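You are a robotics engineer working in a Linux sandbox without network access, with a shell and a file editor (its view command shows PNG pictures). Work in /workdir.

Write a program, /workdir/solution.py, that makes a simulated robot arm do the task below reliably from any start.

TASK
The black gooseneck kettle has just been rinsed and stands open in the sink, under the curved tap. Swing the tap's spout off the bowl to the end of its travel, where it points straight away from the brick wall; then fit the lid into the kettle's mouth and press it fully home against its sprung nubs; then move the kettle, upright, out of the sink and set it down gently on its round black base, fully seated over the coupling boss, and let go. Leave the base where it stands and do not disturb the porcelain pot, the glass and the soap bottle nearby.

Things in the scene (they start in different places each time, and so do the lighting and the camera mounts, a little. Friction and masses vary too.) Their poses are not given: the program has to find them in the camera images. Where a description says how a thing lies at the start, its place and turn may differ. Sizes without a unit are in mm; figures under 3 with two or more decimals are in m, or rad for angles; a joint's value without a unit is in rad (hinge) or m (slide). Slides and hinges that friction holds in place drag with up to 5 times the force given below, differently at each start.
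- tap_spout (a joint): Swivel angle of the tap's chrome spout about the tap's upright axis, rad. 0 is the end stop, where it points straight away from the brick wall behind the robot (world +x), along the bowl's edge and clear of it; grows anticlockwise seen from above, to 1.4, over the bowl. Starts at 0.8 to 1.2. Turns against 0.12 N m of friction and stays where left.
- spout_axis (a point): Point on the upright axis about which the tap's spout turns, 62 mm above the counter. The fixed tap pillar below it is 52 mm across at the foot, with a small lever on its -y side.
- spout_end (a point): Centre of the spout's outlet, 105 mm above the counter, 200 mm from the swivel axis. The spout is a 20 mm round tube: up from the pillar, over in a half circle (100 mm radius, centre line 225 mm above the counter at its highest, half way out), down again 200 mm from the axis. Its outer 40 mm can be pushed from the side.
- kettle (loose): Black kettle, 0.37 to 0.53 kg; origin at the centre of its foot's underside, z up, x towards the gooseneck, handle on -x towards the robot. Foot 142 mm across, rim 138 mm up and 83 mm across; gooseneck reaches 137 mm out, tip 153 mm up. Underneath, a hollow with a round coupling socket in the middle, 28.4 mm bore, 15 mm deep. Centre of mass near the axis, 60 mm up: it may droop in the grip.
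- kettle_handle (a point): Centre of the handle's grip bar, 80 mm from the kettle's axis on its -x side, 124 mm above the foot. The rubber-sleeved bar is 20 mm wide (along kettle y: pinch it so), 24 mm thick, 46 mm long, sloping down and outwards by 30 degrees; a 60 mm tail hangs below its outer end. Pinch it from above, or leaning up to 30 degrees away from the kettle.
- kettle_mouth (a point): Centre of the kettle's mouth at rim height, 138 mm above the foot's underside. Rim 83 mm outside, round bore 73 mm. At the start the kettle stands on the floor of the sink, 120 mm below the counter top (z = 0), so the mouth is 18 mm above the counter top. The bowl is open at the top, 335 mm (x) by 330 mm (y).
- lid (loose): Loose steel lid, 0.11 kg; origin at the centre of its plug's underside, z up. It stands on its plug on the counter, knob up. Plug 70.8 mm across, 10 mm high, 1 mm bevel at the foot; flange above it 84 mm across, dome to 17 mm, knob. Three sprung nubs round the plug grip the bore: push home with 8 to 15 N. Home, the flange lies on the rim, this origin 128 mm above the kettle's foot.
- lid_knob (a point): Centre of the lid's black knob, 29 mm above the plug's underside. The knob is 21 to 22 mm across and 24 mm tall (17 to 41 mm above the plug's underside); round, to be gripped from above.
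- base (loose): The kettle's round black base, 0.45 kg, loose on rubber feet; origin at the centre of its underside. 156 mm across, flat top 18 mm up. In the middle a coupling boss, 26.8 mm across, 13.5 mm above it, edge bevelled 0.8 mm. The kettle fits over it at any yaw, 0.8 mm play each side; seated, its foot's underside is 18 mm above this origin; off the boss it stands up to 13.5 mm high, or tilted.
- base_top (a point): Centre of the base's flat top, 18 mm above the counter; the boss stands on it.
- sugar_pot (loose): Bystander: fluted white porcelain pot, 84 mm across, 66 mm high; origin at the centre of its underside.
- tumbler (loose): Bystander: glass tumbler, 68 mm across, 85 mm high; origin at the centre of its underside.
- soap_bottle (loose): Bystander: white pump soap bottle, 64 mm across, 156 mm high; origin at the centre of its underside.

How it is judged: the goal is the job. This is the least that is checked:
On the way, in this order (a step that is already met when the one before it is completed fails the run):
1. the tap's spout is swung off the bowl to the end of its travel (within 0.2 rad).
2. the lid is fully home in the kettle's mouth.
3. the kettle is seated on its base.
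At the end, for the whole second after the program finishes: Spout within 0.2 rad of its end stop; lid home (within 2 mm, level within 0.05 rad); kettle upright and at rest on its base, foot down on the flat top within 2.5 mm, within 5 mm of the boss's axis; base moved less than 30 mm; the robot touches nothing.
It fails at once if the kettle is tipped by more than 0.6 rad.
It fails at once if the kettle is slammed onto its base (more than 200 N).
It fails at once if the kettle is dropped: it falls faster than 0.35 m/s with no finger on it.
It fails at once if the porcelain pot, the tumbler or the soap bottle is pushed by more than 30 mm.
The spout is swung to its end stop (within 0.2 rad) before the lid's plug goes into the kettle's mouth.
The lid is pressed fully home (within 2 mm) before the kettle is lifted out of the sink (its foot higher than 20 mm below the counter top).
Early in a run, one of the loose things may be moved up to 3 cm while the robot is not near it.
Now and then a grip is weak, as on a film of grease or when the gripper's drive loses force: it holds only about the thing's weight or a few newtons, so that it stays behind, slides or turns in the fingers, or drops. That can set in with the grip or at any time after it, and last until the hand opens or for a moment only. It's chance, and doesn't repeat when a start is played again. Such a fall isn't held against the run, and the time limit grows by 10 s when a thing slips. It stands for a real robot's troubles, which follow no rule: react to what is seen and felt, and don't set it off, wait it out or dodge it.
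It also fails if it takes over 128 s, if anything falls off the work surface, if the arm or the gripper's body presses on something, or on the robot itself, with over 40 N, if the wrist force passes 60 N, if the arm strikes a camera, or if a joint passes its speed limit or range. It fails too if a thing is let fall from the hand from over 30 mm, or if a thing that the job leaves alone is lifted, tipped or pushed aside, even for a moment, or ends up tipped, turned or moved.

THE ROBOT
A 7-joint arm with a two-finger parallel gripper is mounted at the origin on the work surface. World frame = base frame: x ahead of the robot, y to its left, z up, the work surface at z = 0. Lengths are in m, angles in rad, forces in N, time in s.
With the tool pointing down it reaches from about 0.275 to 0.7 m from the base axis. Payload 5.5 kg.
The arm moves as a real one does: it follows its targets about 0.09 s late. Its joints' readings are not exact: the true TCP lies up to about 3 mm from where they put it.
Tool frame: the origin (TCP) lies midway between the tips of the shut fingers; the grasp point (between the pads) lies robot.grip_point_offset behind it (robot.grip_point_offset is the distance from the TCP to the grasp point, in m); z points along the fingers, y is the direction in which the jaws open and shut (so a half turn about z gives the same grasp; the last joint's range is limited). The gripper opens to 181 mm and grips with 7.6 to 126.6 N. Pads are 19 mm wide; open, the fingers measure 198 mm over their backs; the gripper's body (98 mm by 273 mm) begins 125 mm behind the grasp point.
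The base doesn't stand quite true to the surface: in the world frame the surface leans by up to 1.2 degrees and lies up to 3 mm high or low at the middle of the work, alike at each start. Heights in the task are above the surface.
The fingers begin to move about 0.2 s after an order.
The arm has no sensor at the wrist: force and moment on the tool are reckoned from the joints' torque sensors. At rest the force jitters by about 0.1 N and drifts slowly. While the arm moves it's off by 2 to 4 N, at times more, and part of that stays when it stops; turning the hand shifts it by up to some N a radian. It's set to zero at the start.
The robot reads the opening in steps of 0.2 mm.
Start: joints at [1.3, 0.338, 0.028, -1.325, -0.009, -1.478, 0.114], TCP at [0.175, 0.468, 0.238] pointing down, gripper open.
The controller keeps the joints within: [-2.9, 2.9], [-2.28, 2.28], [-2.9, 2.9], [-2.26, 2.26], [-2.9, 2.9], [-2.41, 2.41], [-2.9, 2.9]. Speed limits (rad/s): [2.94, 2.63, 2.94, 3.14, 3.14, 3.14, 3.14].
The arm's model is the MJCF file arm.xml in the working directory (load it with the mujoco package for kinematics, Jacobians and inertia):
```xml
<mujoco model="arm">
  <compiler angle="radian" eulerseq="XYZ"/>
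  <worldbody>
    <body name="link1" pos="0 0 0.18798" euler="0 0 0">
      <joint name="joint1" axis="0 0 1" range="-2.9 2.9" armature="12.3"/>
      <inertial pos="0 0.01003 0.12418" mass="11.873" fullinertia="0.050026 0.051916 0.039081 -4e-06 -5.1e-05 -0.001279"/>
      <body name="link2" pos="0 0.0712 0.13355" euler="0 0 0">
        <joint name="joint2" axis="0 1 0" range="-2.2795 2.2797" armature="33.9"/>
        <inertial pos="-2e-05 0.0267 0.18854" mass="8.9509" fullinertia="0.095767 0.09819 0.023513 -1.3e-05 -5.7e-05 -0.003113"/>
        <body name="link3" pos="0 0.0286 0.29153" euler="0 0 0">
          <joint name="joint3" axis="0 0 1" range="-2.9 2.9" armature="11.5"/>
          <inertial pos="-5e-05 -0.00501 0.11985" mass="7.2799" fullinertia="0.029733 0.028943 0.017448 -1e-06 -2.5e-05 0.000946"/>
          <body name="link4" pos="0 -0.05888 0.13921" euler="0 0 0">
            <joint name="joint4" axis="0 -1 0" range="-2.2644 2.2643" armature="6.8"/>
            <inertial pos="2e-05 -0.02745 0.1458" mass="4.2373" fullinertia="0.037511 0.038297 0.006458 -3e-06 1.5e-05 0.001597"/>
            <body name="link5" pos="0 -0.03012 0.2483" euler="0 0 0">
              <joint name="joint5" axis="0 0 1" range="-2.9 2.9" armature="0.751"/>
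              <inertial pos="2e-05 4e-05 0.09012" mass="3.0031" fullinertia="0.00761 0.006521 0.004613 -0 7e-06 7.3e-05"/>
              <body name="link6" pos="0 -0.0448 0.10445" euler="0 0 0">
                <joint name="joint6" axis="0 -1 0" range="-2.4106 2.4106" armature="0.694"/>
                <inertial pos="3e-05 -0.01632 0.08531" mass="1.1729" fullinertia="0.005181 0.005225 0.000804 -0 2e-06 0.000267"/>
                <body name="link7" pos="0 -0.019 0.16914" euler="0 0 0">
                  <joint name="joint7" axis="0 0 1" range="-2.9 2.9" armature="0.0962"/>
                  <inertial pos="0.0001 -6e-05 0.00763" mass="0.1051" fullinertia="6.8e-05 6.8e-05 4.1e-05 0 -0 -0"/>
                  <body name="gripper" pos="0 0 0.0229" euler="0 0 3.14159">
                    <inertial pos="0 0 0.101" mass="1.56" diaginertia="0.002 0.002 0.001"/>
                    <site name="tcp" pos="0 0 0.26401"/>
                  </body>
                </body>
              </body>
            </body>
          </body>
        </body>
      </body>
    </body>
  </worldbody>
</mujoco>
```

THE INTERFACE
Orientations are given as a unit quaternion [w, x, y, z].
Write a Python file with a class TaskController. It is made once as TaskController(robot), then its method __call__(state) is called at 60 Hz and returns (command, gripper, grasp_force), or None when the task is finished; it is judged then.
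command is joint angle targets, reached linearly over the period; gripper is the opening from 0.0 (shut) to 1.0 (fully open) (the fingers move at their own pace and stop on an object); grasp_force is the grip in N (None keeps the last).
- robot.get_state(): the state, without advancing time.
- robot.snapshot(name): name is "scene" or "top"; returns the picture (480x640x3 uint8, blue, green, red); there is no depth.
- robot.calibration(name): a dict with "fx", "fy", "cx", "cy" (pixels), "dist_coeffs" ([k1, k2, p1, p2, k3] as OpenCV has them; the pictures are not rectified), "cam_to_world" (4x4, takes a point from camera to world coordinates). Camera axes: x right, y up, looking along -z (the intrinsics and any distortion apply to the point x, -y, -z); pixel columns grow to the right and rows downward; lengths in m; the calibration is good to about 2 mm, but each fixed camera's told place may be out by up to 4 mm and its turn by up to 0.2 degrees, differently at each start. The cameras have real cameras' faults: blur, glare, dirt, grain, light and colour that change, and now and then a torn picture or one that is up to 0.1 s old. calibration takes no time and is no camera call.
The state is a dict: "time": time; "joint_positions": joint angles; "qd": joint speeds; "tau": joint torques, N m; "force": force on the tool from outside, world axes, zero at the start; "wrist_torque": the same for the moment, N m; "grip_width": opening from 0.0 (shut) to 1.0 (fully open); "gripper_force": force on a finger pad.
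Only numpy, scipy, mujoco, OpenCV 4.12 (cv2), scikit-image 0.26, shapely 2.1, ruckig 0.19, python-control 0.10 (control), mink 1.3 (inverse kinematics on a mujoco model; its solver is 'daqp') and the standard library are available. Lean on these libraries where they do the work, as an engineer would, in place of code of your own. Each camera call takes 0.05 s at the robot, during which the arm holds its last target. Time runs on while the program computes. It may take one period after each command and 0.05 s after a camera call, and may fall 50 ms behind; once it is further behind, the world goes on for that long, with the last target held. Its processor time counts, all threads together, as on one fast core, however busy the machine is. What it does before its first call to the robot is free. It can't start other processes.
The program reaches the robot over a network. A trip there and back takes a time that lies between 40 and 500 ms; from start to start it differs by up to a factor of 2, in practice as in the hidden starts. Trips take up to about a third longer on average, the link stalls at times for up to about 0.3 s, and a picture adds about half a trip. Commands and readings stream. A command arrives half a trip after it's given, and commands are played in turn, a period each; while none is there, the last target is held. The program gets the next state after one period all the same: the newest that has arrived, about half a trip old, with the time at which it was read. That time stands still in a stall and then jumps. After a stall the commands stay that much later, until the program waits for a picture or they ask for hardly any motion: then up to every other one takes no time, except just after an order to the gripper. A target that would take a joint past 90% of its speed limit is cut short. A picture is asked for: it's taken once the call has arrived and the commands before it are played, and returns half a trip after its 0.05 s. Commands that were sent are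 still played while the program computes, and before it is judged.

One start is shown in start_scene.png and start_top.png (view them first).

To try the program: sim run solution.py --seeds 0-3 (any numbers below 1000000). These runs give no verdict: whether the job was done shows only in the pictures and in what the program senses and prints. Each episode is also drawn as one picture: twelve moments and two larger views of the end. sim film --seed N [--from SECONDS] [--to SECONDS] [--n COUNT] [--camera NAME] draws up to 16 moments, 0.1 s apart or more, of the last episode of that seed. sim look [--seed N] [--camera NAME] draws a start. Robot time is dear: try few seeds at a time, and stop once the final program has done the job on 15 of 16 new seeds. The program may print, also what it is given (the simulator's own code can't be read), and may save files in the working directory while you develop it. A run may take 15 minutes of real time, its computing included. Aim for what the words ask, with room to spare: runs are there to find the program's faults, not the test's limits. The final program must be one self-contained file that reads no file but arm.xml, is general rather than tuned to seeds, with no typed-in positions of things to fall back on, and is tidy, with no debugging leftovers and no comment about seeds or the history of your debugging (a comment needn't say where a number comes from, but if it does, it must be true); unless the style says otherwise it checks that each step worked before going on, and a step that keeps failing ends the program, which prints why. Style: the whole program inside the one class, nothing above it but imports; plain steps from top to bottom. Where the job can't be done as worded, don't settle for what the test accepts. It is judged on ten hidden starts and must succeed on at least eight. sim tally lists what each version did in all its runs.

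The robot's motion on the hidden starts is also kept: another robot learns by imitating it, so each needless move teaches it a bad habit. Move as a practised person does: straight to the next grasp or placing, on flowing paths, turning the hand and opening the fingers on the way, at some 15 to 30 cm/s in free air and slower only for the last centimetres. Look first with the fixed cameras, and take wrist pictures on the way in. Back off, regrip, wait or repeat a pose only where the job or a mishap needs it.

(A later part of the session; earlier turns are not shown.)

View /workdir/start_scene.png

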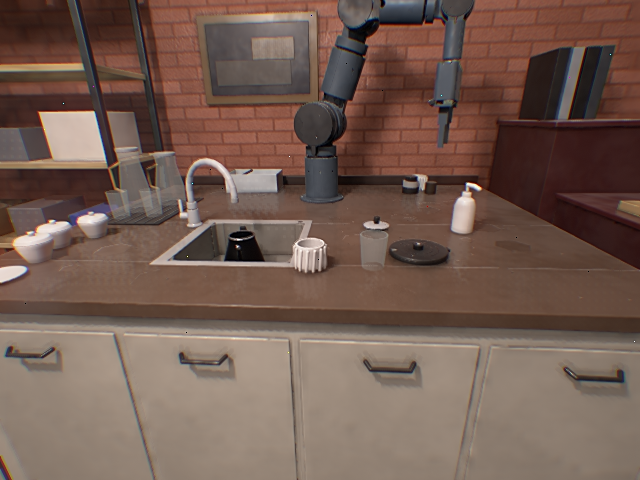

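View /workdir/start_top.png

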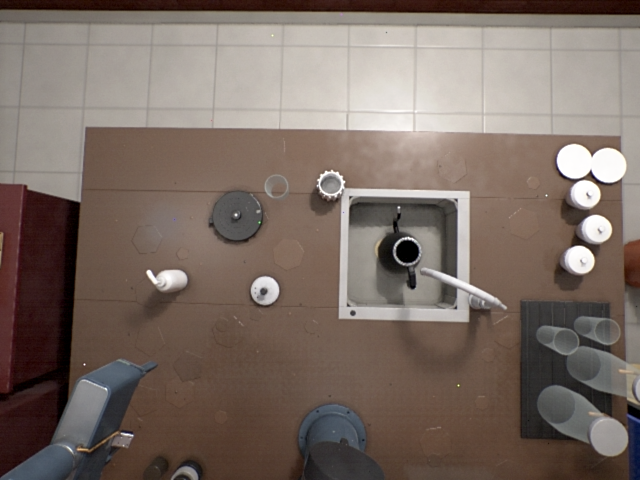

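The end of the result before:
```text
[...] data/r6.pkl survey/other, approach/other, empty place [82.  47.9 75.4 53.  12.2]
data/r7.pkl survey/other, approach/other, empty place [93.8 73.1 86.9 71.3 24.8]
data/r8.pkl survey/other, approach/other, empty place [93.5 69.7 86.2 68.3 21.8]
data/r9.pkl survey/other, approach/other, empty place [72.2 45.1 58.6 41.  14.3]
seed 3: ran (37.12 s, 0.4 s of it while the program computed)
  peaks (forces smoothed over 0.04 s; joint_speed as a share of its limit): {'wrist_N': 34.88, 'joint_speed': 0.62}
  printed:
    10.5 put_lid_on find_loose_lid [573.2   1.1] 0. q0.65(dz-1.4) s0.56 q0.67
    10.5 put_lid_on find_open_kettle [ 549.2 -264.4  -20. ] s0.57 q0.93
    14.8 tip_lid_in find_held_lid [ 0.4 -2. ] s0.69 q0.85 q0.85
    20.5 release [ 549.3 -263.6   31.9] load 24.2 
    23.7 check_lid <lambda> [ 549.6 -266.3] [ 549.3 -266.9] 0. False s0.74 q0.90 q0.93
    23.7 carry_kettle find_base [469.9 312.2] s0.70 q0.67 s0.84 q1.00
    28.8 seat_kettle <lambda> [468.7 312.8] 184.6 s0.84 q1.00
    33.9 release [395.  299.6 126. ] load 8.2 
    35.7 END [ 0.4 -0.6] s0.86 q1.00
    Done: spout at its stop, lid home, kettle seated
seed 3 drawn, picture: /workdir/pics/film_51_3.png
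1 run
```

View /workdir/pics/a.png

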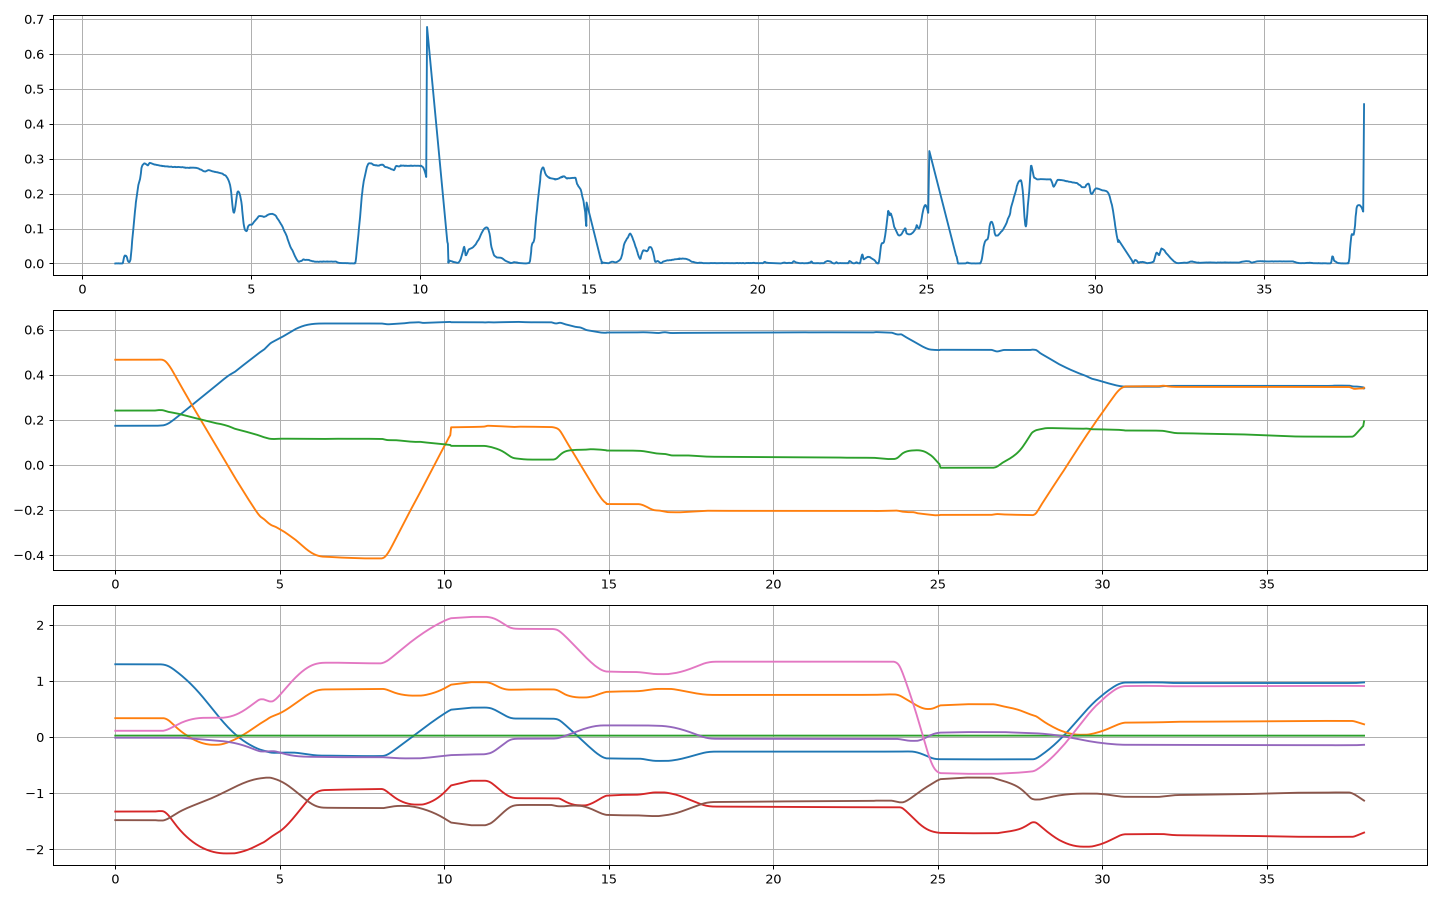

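```bash
cd /workdir && cat solution.py && cat dev/off.py && sim tally | tail -30
```

```text
from collections import deque
from contextlib import suppress

import cv2
import mink
import mujoco
import numpy as np
import ruckig
from scipy.interpolate import BSpline
from scipy.ndimage import gaussian_filter1d
from scipy.optimize import least_squares
from scipy.spatial.transform import Rotation


class TaskController:
    """Swings the spout aside, fits the kettle's lid and seats the kettle on its base.

    The steps are generators that yield once per control period. Places are in the
    counter's frame (z = 0 on its top). A hand pose is [x, y, z, yaw, lean]: the TCP, the
    heading of the tool's x axis, and how far the fingers point out along that heading.
    """

    DT = 1 / 60
    TRIES = 5
    FULL_OPENING = 0.181
    OPEN = 0.055
    DOWN = (0, 0, -1)

    # How the counter lies in the robot's frame.
    COUNTER_NORMAL = (0.005, 0.006, 1.0)
    COUNTER_HEIGHT = 0.0005

    # Sizes of the things.
    SINK_FLOOR = -0.120
    TAP_TO_SINK_EDGE = 0.385
    FOOT_RADIUS = 0.071
    RIM = 0.138
    RIM_RADIUS = 0.0385
    FLANGE = 0.011
    FLANGE_RADIUS = 0.0423
    KNOB_OVER_FLANGE = 0.021
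    LID_HOME = 0.128
    FLANGE_ON_KETTLE = LID_HOME + FLANGE
    PLUG_RADIUS = 0.0354
    BAR_HEIGHT = 0.124
    BASE_TOP = 0.018
    BOSS_TOP = 0.0315

    # Grips: the TCP above the lid's underside, above the kettle's foot and behind its axis.
    KNOB_GRIP = 0.0235
    BAR_GRIP = 0.107
    BAR_BEHIND = 0.0775
    SIDEWAYS = -np.pi / 2
    PUSH_LEAN = 0.33
    HANDLE_LEAN = 0.15
    LID_TILT = 0.25
    YAW_ON_BASE = 0.15

    # The held kettle droops a little: its socket hangs this far from under its lid.
    DROOP = (-0.0013, 0.0007)

    class Mishap(Exception):
        """Something went wrong that another try may mend."""

    class Failure(Exception):
        """The job cannot go on."""

    def __init__(self, robot):
        cv2.setNumThreads(1)
        self.robot = robot
        normal = np.array(self.COUNTER_NORMAL) / np.linalg.norm(self.COUNTER_NORMAL)
        self.frame = Rotation.align_vectors([normal], [[0, 0, 1]])[0].as_matrix()
        self.origin = np.array([0, 0, self.COUNTER_HEIGHT])

        self.model = mujoco.MjModel.from_xml_path("arm.xml")
        self.data = mujoco.MjData(self.model)
        self.arm = mink.Configuration(self.model)
        self.reach = mink.FrameTask("tcp", "site", 1.0, 1.0)
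        self.posture = mink.PostureTask(self.model, [1e-4, 1e-4, 0.02, 1e-4, 1e-4, 1e-4, 1e-4])
        self.limits = [mink.ConfigurationLimit(self.model)]

        self.cameras = {name: robot.calibration(name) for name in ("top", "scene")}
        self.pictures = {}
        self.state = robot.get_state()
        self.history = deque([self.state], maxlen=60)
        self.arm.update(self.state["joint_positions"])
        self.posture.set_target(self.arm.q)
        position = self.tcp()
        heading = self.data.site("tcp").xmat[[0, 3]]
        self.pose = np.r_[position, np.arctan2(heading[1], heading[0]), 0.0]
        self.opening, self.squeeze = self.FULL_OPENING, 20.0
        self.held = None
        self.unloaded = np.zeros(3)
        self.felt_home = self.pressed_twice = False
        self.steps = self.job()

    def __call__(self, state):
        self.state = state
        self.history.append(state)
        try:
            next(self.steps)
        except StopIteration:
            return None
        except (self.Failure, self.Mishap) as reason:
            print("Stopped:", reason)
            return None
        return self.arm.q.copy(), self.opening / self.FULL_OPENING, self.squeeze

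    # ------------------------------------------------------------------ the job

    def job(self):
        self.survey()

        for _ in range(self.TRIES):
            felt_stop = yield from self.swing_spout()
            yield from self.approach_lid()
            if felt_stop:
                break
            self.tap[2] = self.find_spout_angle()
            if self.tap[2] < 0.05:
                break
            print("Again: the spout is not at its end stop")
        else:
            raise self.Failure("the spout will not go to its end stop")

        for _ in range(self.TRIES):
            try:
                yield from self.put_lid_on()
                yield from self.take_handle("scene", "top")
                self.check_lid()
                break
            except self.Mishap as mishap:
                print("Again:", mishap)
                yield from self.give_up_lid()
                yield from self.approach_lid(wider=0.035)
        else:
            raise self.Failure("the lid will not go home")

        for _ in range(self.TRIES):
            try:
                if self.held is None:
                    yield from self.take_handle("top")
                yield from self.carry_kettle()
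                yield from self.seat_kettle()
                yield from self.leave_kettle()
                break
            except self.Mishap as mishap:
                print("Again:", mishap)
                yield from self.give_up_kettle()
                if self.kettle_is_seated():
                    break
        else:
            raise self.Failure("the kettle will not sit on its base")
        print("Done: spout at its stop, lid home, kettle seated")

    def survey(self):
        """Find the things from the start pose."""
        self.look("top", "scene")
        self.kettle = self.sight(self.find_open_kettle)
        self.kettle_level = self.SINK_FLOOR
        self.lid, _ = self.sight(lambda: self.find_lid([self.FLANGE]))
        self.base = self.sight(self.find_base)
        self.tap = self.sight(self.find_tap)
        self.sink_edge = self.tap[1] + self.TAP_TO_SINK_EDGE

        # Things are placed by the top camera. `shift` takes its places to the arm's:
        # to begin with it splits the difference between the two cameras.
        x, y, _ = self.kettle
        rim, quality = self.fit([("scene", "grey", "ridge", lambda p: self.circle([x, *p], self.RIM_RADIUS))],
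                                [y, self.SINK_FLOOR + self.RIM], (4, 2, 1.5))
        if quality < 0.3:
            rim = [y, self.SINK_FLOOR + self.RIM]
        self.shift = np.array([0, (rim[0] - y) / 2])
        self.side_view_error = np.array(rim) - [y, self.SINK_FLOOR + self.RIM]
        self.side_view_slack = 0.0025 if quality >= 0.3 else 0.007

    # ------------------------------------------------------------------ the spout

    def swing_spout(self):
        """Push the outlet round with the shut fingers; tell whether the end stop was felt."""
        def beside(angle, gap, z=0.116):
            place = self.tap[:2] + 0.197 * self.unit(angle) + (0.016 + gap) * self.unit(angle + np.pi / 2)
            return [*place, z, angle + self.SIDEWAYS, self.PUSH_LEAN]

        start = self.tap[2]
        sweep = [beside(angle, 0) for angle in np.linspace(start, 0.025, 7)]
        self.opening = 0.0
        yield from self.move([beside(start, 0.08, 0.14), beside(start, 0.025)] + sweep,
                             [0.3, 0.2, 0.1, 0.15, 0.18, 0.18, 0.18, 0.15, 0.08])
        self.unloaded, push = self.force(), (0, -1, 0)
        while self.load(push) < 4.5:
            if self.pose[1] < self.tap[1] - 0.003:
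                return False
            yield from self.creep(push, 0.005)
        return self.state["gripper_force"] > 1.0

    # ------------------------------------------------------------------ the lid

    def approach_lid(self, wider=0.0):
        """Come over the lid, leaning and a little aside, so that the top camera sees it and the sink."""
        aside = wider + max(0.02 - 0.2 * (self.lid[1] - self.cameras["top"]["cam_to_world"][1, 3]), 0)
        over = [self.lid[0], max(self.lid[1], self.sink_edge) + aside, 0.085, self.SIDEWAYS, self.PUSH_LEAN]
        rise = [[*self.pose[:2], 0.085, *self.pose[3:]]] if self.pose[2] < 0.08 else []
        yield from self.move(rise + [over], open_on_the_way=True)
        self.look("top")

    def put_lid_on(self):
        self.lid, level = self.sight(self.find_loose_lid)
        if level > 0:
            yield from self.mend_lid()
        else:
            self.felt_home = False
            self.kettle = self.sight(self.find_open_kettle)
            yield from self.take_knob(self.lid, level)
            yield from self.tip_lid_in()
            yield from self.press_lid()
            if self.lid_depth() < 0.002:
                raise self.Mishap("the lid stands on the rim")
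            self.felt_home = 0.0088 < self.lid_depth() < 0.0112
        yield from self.release()

    def mend_lid(self):
        """After a mishap the lid lies on the kettle: leave it if home, press it if level, else take it off."""
        self.look("scene")
        centre, knob, proud, askew = self.sight(lambda: self.inspect_lid(self.lid))
        if proud or askew:
            yield from self.take_knob(knob, self.SINK_FLOOR + self.LID_HOME + max(proud, 0.004))
            if askew or self.pressed_twice:
                raise self.Mishap("the lid has to come off the kettle")
            self.pressed_twice = self.felt_home = True
            yield from self.press_lid()
        self.kettle[:2] = centre

    def take_knob(self, knob, level):
        at = knob + self.shift
        path = [[*at, max(level, 0) + 0.055, self.SIDEWAYS, 0.03], [*at, level + self.KNOB_GRIP, self.SIDEWAYS, 0]]
        if np.linalg.norm(at - self.pose[:2]) > 0.06:
            path.insert(0, [*at, self.pose[2], self.SIDEWAYS, 0.1])
        yield from self.move(path, 0.18)
        self.unloaded = self.force()
        self.opening, self.squeeze = 0.0, 18.0
        yield from self.confirm_grip("knob")

    def tip_lid_in(self):
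        """Dip the plug's low edge into the mouth, bring it up to the bore's wall and level it."""
        rim, tilt, yaw = self.SINK_FLOOR + self.RIM, self.LID_TILT, self.SIDEWAYS
        hover = np.r_[self.kettle[:2] + self.shift + [0, 0.03], rim + 0.022 + self.KNOB_GRIP]
        lift = [[*self.pose[:2], z, yaw, 0] for z in (0.04, hover[2]) if z > self.pose[2] + 0.02]
        yield from self.move(lift + [[*(hover + [0, 0.05, 0.005]), yaw, -tilt], [*hover, yaw, -tilt]], 0.25, self.grip_trouble)
        yield from self.wait(0.15)
        self.look("top")
        offset = self.sight(self.find_held_lid)
        self.shift[0] = -offset[0]

        def dipped(back, depth, angle):
            toe = np.r_[self.kettle[:2] - offset + [0, back - self.PLUG_RADIUS], rim - depth]
            return [*(toe + Rotation.from_euler("x", angle).apply([0, self.PLUG_RADIUS, self.KNOB_GRIP])), yaw, -angle]

        self.unloaded = self.force()
        yield from self.move([dipped(0.008, -0.006, tilt), dipped(0.007, 0.001, tilt), dipped(0.002, 0.003, 0.95 * tilt),
                              dipped(-0.0025, 0.0035, 0.8 * tilt), dipped(-0.0025, 0.0035, 0.5 * tilt),
                              dipped(-0.002, 0.0045, 0.2 * tilt), dipped(-0.001, 0.0055, 0)],
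                             [0.07, 0.03, 0.03, 0.05, 0.07, 0.07, 0.05],
                             lambda: "the lid caught on the rim" if self.load() > 22 else None)
        self.kettle[1] -= 0.001

    def press_lid(self):
        """Press past the nubs, which may resist hard, until the flange is felt on the rim, 10 mm deep."""
        while self.load() < (30 if self.lid_depth() < 0.0088 else 24):
            if self.lid_depth() > 0.021 or self.tcp()[2] - self.pose[2] > 0.012:
                raise self.Mishap("the lid was not felt to go home")
            # Any deeper, the knob is sliding up the pads and the fingertips will come to press on the dome.
            yield from self.creep(self.DOWN, 0.0023 if self.lid_depth() < 0.011 else 0.0012)

    def lid_depth(self):
        return self.SINK_FLOOR + self.RIM + self.KNOB_GRIP - self.tcp()[2]

    def check_lid(self):
        """With the hand at the handle, see that the lid lies flat on the rim."""
        _, _, proud, askew = self.sight(lambda: self.inspect_lid(self.kettle[:2]))
        if proud or askew:
            raise self.Mishap("the lid does not lie flat on the rim")

    def give_up_lid(self):
        """Stand the lid on the counter if it is still in the fingers, and open them."""
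        x, y, _, yaw, lean = self.pose
        if self.held == "knob":
            yield from self.settle()
            spot = [x, max(y, self.sink_edge + 0.04)]
            with suppress(self.Mishap):
                if spot[1] > y + 0.02:
                    yield from self.move([[x, y, 0.075, yaw, lean], [*spot, 0.075, yaw, 0], [*spot, self.KNOB_GRIP + 0.025, yaw, 0]],
                                         0.2, self.grip_lost)
                self.squeeze = 9.0
                yield from self.move([[*spot, (self.pose[2] + self.KNOB_GRIP) / 2, yaw, 0], [*spot, self.KNOB_GRIP, yaw, 0]],
                                     [0.06, 0.02], self.grip_lost)
                self.lid = spot - self.shift
        yield from self.release()

    # ------------------------------------------------------------------ the kettle

    def take_handle(self, *cameras):
        """Pinch the handle's bar, and take pictures while the fingers close."""
        yaw = self.kettle[2]
        while yaw > 0 and self.kettle[1] - 0.150 * np.sin(yaw) - 0.137 * np.cos(yaw) < self.tap[1] + 0.02:
            # The gripper's body would brush the spout: come in straighter and let the fingers turn the kettle.
            yaw -= 0.01
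        self.opening += 0.2 * (self.kettle[2] - yaw)
        hand, heading = [yaw, self.HANDLE_LEAN], self.unit(yaw)
        grasp = np.r_[self.kettle[:2] + self.shift - self.BAR_BEHIND * heading, self.kettle_level + self.BAR_GRIP]
        above = grasp + np.r_[-0.012 * heading, 0.08]
        if self.pose[2] < above[2]:
            path = [self.pose + [0, 0, 0.04, 0, 0], [*above, *hand]]
        else:
            path = [[*above[:2], self.pose[2], *hand], [*above, *hand]]
        yield from self.move(path + [[*grasp, *hand]], [0.28, 0.28, 0.12])
        self.opening, self.squeeze = 0.0, 120.0
        yield
        self.look(*cameras)
        yield from self.confirm_grip("handle")

    def carry_kettle(self):
        """Lift the kettle and bring it, low and on the robot's side, over the boss."""
        if self.over_base(self.kettle[:2]):
            raise self.Mishap("the kettle has to stand level on the counter first")
        self.base = self.sight(self.find_base)
        start = self.pose.copy()
        goal = self.kettle_pose(self.base, self.BOSS_TOP + 0.014)
        lift = [[*start[:2], z, *start[3:]] for z in np.linspace(start[2], goal[2] + 0.01, 5)[1:]]
        middle = (lift[-1] + goal) / 2 - [0.03, 0, 0, 0, 0]
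        yield from self.move(lift + [middle, goal], [0.07, 0.2, 0.24, 0.24, 0.24, 0.2], self.grip_trouble)
        yield from self.wait(0.2)
        self.look("top")

    def seat_kettle(self):
        """Centre the kettle by its lid, lower the socket over the boss and feel the foot land."""
        tcp, hand = self.tcp(), self.pose[3:]
        if trouble := self.grip_trouble():
< truncated lines 339-607 >
...(0.35 if window else 0.5):
            raise self.Mishap("the lid is not to be seen, knob up")
        flange, _ = self.fit([("top", "cool", "bright", lambda p: self.circle([p[0], p[1], z], p[2]))], [*at, self.FLANGE_RADIUS])
        return flange[:2], z

    def find_knob(self, flange, z):
        """The knob's centre, which stands over the flange's if the lid is level."""
        knob, _ = self.fit([("top", "cool", "dark", lambda p: self.circle([p[0], p[1], z + self.KNOB_OVER_FLANGE], p[2]))],
                           [*flange, 0.012], (2, 1, 1))
        return knob[:2]

    def find_loose_lid(self):
        """The lid and the level of its underside: on the counter, in the sink or on the kettle."""
        if self.lid[1] > self.sink_edge:
            with suppress(self.Mishap):
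                return self.find_lid([self.FLANGE], self.lid, 0.04)[0], 0.0
        at, _ = self.find_lid([self.FLANGE, self.SINK_FLOOR + self.FLANGE])
        level = 0.0
        if at[1] < self.sink_edge:
            at, _ = self.find_lid([self.SINK_FLOOR + self.FLANGE_ON_KETTLE], at, 0.04)
            on_kettle = np.linalg.norm(at - self.kettle[:2]) < 0.05
            level = self.SINK_FLOOR + (self.LID_HOME if on_kettle else 0)
        return self.find_lid([level + self.FLANGE], at, 0.05)[0], level

    def inspect_lid(self, near):
        """The lid on the kettle in the sink: its centre, its knob, how far it stands proud, and whether it is askew."""
        z = self.SINK_FLOOR + self.FLANGE_ON_KETTLE
        centre, _ = self.find_lid([z], near, 0.02)
        knob = self.find_knob(centre, z)

        # From the side: does a raised or rolled flange match clearly better than one that is home?
        across, up, roll = np.reshape(np.meshgrid(np.linspace(-0.012, 0.012, 25), np.linspace(-0.007, 0.014, 22),
                                                  np.linspace(-0.3, 0.3, 21)), (3, -1, 1))
        x, y, _ = self.circle(0, self.FLANGE_RADIUS)[::2].T
        flanges = np.stack(np.broadcast_arrays(x, across + y * np.cos(roll), up + y * np.sin(roll)), -1)
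        expected = np.r_[centre, z + 0.002] + np.r_[0, self.side_view_error]
        pixels = self.project("scene", flanges + expected)
        image, outwards = self.pictures["scene"]["cool"], 0.8 * self.normals(pixels)
        edges = self.sample(image, pixels - outwards) - self.sample(image, pixels + outwards)
        match = np.tanh(edges / max(np.percentile(abs(edges), 90), 1.0)).mean(1)
        best = match.argmax()
        home = ((abs(up) < self.side_view_slack) & (abs(roll) < 0.04))[:, 0]
        amiss = match[best] > match[home].max() + 0.08
        askew = np.linalg.norm(knob - centre) > 0.004 or (amiss and abs(roll[best, 0]) > 0.1)
        proud = max(up[best, 0], 0.001) if amiss else 0.0

        if not self.felt_home:
            # A lid that merely rests on its nubs takes a finer measurement.
            side, quality = self.fit([("scene", "cool", "bright", lambda p: self.circle([centre[0], *p], self.FLANGE_RADIUS))],
                                     expected[1:], (3, 2, 1.25))
            if quality > 0.45 and side[1] - expected[2] > self.side_view_slack:
                proud = side[1] - expected[2]
        return centre, knob, proud, askew

    def find_held_lid(self):
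        """How far the tilted lid is seen from where the joints' readings put it."""
        x, y, z = self.tcp() + Rotation.from_euler("x", self.LID_TILT).apply([0, 0, self.FLANGE - self.KNOB_GRIP])
        at, score = self.search("cool", [(self.FLANGE_RADIUS, z, -1)], [x, y] - self.shift, 0.014)
        if score < 0.3 or self.grip_lost():
            raise self.Mishap("the lid is not in the fingers as it should be")

        def flange(cx, cy, radius, sag=0.0):
            """`sag` is how far the flange's edge has turned from its place."""
            return Rotation.from_euler("x", self.LID_TILT - sag / radius).apply(self.circle(0, radius)) + [cx, cy, z]

        seen, _ = self.fit([("top", "cool", "bright", lambda p: flange(*p))], [*at, self.FLANGE_RADIUS])
        turned, _ = self.fit([("top", "cool", "bright", lambda p: flange(*p))], [*seen, 0.002])
        if turned[3] > 0.007:
            raise self.Mishap("the lid has turned in the fingers")
        return seen[:2] - [x, y]

    def find_base(self):
        """The boss, by its bright pin: shadows bias the base's outline, which serves only in glare."""
        at, score = self.search("warm", [(0.078, 0.012, 0.75), (0.004, self.BOSS_TOP, -0.25)], avoid=self.kettle)
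        if score < 0.35:
            raise self.Mishap("the base is not to be seen")
        outline, _ = self.fit([("top", "warm", "dark", lambda p: self.circle([p[0], p[1], 0.009], p[2]))], [*at, 0.0785])
        at, _ = self.search("grey", [(0.004, self.BOSS_TOP, -1)], outline[:2], 0.006)
        pin, quality = self.fit([("top", "grey", "bright", lambda p: self.circle([p[0], p[1], self.BOSS_TOP], p[2]))],
                                [*at, 0.004], (1.25, 1, 1))
        return pin[:2] if quality > 0.7 and pin[2] < 0.0065 else outline[:2]

    def find_tap(self):
        """x and y of the tap's axis and the spout's angle, from both cameras."""
        poses = np.reshape(np.meshgrid(self.kettle[0] + np.arange(-0.26, 0.0, 0.008),
                                       self.kettle[1] + np.arange(-0.34, -0.1, 0.008), np.arange(0.6, 1.41, 0.05)), (3, -1))
        lines = self.spout(*poses)[:, ::2]
        match = np.mean([self.tube_match(name, lines) for name in self.cameras], axis=0)
        if match.max() < 0.3:
            raise self.Mishap("the tap is not to be seen")
        tap, _ = self.fit([(name, "cool", "tube", lambda p: self.spout(*p[:3]) + [0, 0, p[3]]) for name in self.cameras],
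                          [*poses[:, match.argmax()], 0], (3, 2, 1.5))
        return tap[:3]

    def find_spout_angle(self):
        angles = np.arange(-0.1, 1.45, 0.01)
        return angles[self.tube_match("top", self.spout(*self.tap[:2], angles)[:, 10:]).argmax()]

    # ------------------------------------------------------------------ picture tools

    def look(self, *names):
        for name in names:
            picture = self.robot.snapshot(name).astype(np.float32)
            blue, green, red = cv2.split(cv2.GaussianBlur(picture, (0, 0), 0.6))
            # Against the brown counter steel stands out in "cool" and the base in "warm".
            self.pictures[name] = {"grey": (blue + green + red) / 3, "cool": 0.6 * blue + 0.4 * green,
                                   "warm": 1.5 * red - 0.5 * green - 0.25 * blue}
        self.state = self.robot.get_state()
        self.history.append(self.state)

    def project(self, name, points):
        camera = self.cameras[name]
        pose = camera["cam_to_world"]
        local = (np.asarray(points) @ self.frame.T + self.origin - pose[:3, 3]) @ pose[:3, :3]
        x, y = -local[..., 0] / local[..., 2], local[..., 1] / local[..., 2]
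        k1, k2, p1, p2, k3 = camera["dist_coeffs"]
        r2 = x * x + y * y
        gain = 1 + r2 * (k1 + r2 * (k2 + r2 * k3))
        return np.stack([camera["fx"] * (x * gain + 2 * p1 * x * y + p2 * (r2 + 2 * x * x)) + camera["cx"],
                         camera["fy"] * (y * gain + 2 * p2 * x * y + p1 * (r2 + 2 * y * y)) + camera["cy"]], -1)

    @staticmethod
    def sample(image, pixels):
        return cv2.remap(image, pixels.astype(np.float32), None, cv2.INTER_CUBIC, borderMode=cv2.BORDER_REPLICATE)

    @staticmethod
    def normals(pixels):
        """Outward unit normals along curves in a picture."""
        normal = np.gradient(pixels, axis=-2)[..., ::-1] * [1, -1]
        normal /= np.linalg.norm(normal, axis=-1, keepdims=True)
        return normal * np.sign(np.sum((pixels - pixels.mean(-2, keepdims=True)) * normal))

    @staticmethod
    def circle(centre, radius):
        angle = np.linspace(0, 2 * np.pi, 60, endpoint=False)
        return np.asarray(centre) + radius * np.stack([np.cos(angle), np.sin(angle), 0 * angle], 1)

    @staticmethod
    def spout(x, y, angle):
        """Points on the spout's centre line, for one pose of the tap or for many."""
        bend = np.linspace(0, np.pi, 22)
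        r = np.r_[0, 0, 0, 0.1 - 0.1 * np.cos(bend), 0.2]
        z = np.r_[0.085, 0.098, 0.111, 0.125 + 0.1 * np.sin(bend), 0.112]
        x, y, angle = (np.asarray(v)[..., None] for v in (x, y, angle))
        return np.stack(np.broadcast_arrays(x + r * np.cos(angle), y + r * np.sin(angle), z), -1)

    def tube_match(self, name, lines):
        """How well each line runs along something thin and bright, from 0 to 1."""
        image = cv2.GaussianBlur(self.pictures[name]["cool"], (0, 0), 1)
        thin = cv2.morphologyEx(image, cv2.MORPH_TOPHAT, cv2.getStructuringElement(cv2.MORPH_ELLIPSE, (13, 13)))
        return self.sample(cv2.GaussianBlur(np.tanh(thin / 30), (0, 0), 1.5), self.project(name, lines)).mean(1)

    def search(self, channel, rings, centre=(0.5, 0.05), span=(0.3, 0.5), avoid=None):
        """The best place in the top picture for level rings about one axis, and its score.

        A ring is (radius, height, weight); the weight is positive if its inside is darker.
        By default the whole of the arm's working area is searched.
        """
        step, margin = 0.003, 0.09
        span = np.broadcast_to(span, 2)
        x, y = np.meshgrid(*[c + np.arange(-s - margin, s + margin, step) for c, s in zip(centre, span)], indexing="ij")
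        score = 0
        for radius, z, weight in rings:
            plan = self.sample(self.pictures["top"][channel], self.project("top", np.stack([x, y, 0 * x + z], -1)))
            gx, gy = np.gradient(cv2.GaussianBlur(plan, (0, 0), 0.7))
            size = np.hypot(gx, gy)
            size += 2 * np.median(size) + 0.3
            half = int(radius / step) + 3
            i, j = np.mgrid[-half:half + 1, -half:half + 1]
            distance = np.hypot(i, j) + 1e-9
            ring = np.exp(-(distance - radius / step) ** 2)
            ring /= ring.sum() * distance
            score = score + weight * (cv2.filter2D(gx / size, -1, ring * i) + cv2.filter2D(gy / size, -1, ring * j))
        score[(abs(x - centre[0]) > span[0]) | (abs(y - centre[1]) > span[1])] = -1
        if avoid is not None:
            score[np.hypot(x - avoid[0], y - avoid[1]) < 0.14] = -1
        best = score.argmax()
        return np.array([x.flat[best], y.flat[best]]), score.flat[best]

    def fit(self, curves, guess, reaches=(2.5, 1.25)):
        """Fit curves to the pictures to a fraction of a pixel; return the parameters and the share of points that agree.

        A curve is (camera, channel, kind of edge, function from the parameters to points).
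        Each round looks for the edge up to its reach, in pixels, to either side.
        """
        def misses(p):
            return np.concatenate([weight * np.sum((self.project(name, shape(p)) - found) * normal, 1)
                                   for name, shape, found, normal, weight in edges])

        guess = np.array(guess, float)
        for reach in reaches:
            edges = []
            offsets = np.arange(-reach, reach + 0.01, 0.125)
            for name, channel, kind, shape in curves:
                pixels = self.project(name, shape(guess))
                normal = self.normals(pixels)
                tube = 3.8 if name == "top" else 2.9
                taps = {"bright": [(-0.5, 1), (0.5, -1)], "dark": [(-0.5, -1), (0.5, 1)],
                        "ridge": [(-1.8, -0.5), (0, 1), (1.8, -0.5)],
                        "tube": [(-tube - 0.5, -1), (-tube + 0.5, 1), (tube - 0.5, 1), (tube + 0.5, -1)]}[kind]
                image = self.pictures[name][channel]
                response = sum(gain * self.sample(image, pixels[:, None] + normal[:, None] * (offsets + d)[:, None])
                               for d, gain in taps)
                response = gaussian_filter1d(response, 0.7, axis=0)
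                best, strength = response.argmax(1), response.max(1)
                weight = np.sqrt(np.clip(strength / max(np.percentile(strength, 75), 1.0), 0, 1))
                weight *= (best > 0) & (best < len(offsets) - 1)
                edges.append((name, shape, pixels + normal * offsets[best, None], normal, weight))
            result = least_squares(misses, guess, loss="cauchy", f_scale=0.3, x_scale=1e-3, max_nfev=15)
            guess = result.x
        weights = np.concatenate([edge[4] for edge in edges])
        return guess, np.mean((abs(result.fun) < 0.45 * weights) & (weights > 0.4))
import sys; sys.path.insert(0,'/workdir')
from common import *
from solution import TaskController
np.set_printoptions(suppress=True,precision=1,linewidth=200)
class Fake:
    def __init__(s,cal): s.cal=cal; s.pic={}
    def calibration(s,n): return s.cal[n]
    def snapshot(s,n): return s.pic[n]
    def get_state(s): return dict(joint_positions=np.array([1.3, 0.338, 0.028, -1.325, -0.009, -1.478, 0.114]),time=0)
class C(TaskController):
    def see(s,n,p): s.robot.pic[n]=p; s.look(n)
def ctl(cal): return C(Fake(cal))
def rd(s):
    f=open(s if str(s).endswith('pkl') else f'/workdir/data/r{s}.pkl','rb');o=[]
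    while 1:
        try:o.append(pickle.load(f))
        except Exception: return o
versions 1-4: 20 runs
version 5, dev/logged.py: 1 runs, on seeds 7; peak wrist force 66 N, highest fall 0 mm, largest shift of a thing to be left alone 35 mm
version 6, dev/logged.py: 1 runs, on seeds 7; peak wrist force 30 N, highest fall 0 mm, largest shift of a thing to be left alone 0 mm
version 7, dev/logged.py: 1 runs, on seeds 7; peak wrist force 49 N, highest fall 0 mm, largest shift of a thing to be left alone 0 mm
version 8, dev/logged.py: 4 runs, on seeds 0-3; peak wrist force 61 N, highest fall 0 mm, largest shift of a thing to be left alone 0 mm
version 9, dev/logged.py: 4 runs, on seeds 0-3; peak wrist force 38 N, highest fall 1 mm, largest shift of a thing to be left alone 3 mm
version 10, dev/logged.py: 5 runs, on seeds 5-6,9,11,13; peak wrist force 37 N, highest fall 0 mm, largest shift of a thing to be left alone 0 mm
version 11, dev/logged.py: 3 runs, on seeds 4,8,10; peak wrist force 63 N, highest fall 8 mm, largest shift of a thing to be left alone 25 mm
version 12, dev/logged.py: 3 runs, on seeds 4,8,10; peak wrist force 62 N, highest fall 51 mm, largest shift of a thing to be left alone 0 mm
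version 13, dev/logged.py: 3 runs, on seeds 4,8,10; peak wrist force 60 N, highest fall 10 mm, largest shift of a thing to be left alone 1 mm
version 14, dev/logged.py: 1 runs, on seeds 1; peak wrist force 37 N, highest fall 6 mm, largest shift of a thing to be left alone 1 mm
version 15, dev/logged.py: 4 runs, on seeds 9,12,14-15; peak wrist force 41 N, highest fall 0 mm, largest shift of a thing to be left alone 0 mm
version 16, dev/logged.py: 1 runs, on seeds 3; peak wrist force 35 N, highest fall 0 mm, largest shift of a thing to be left alone 0 mm
The program as it stands hasn't run.
```

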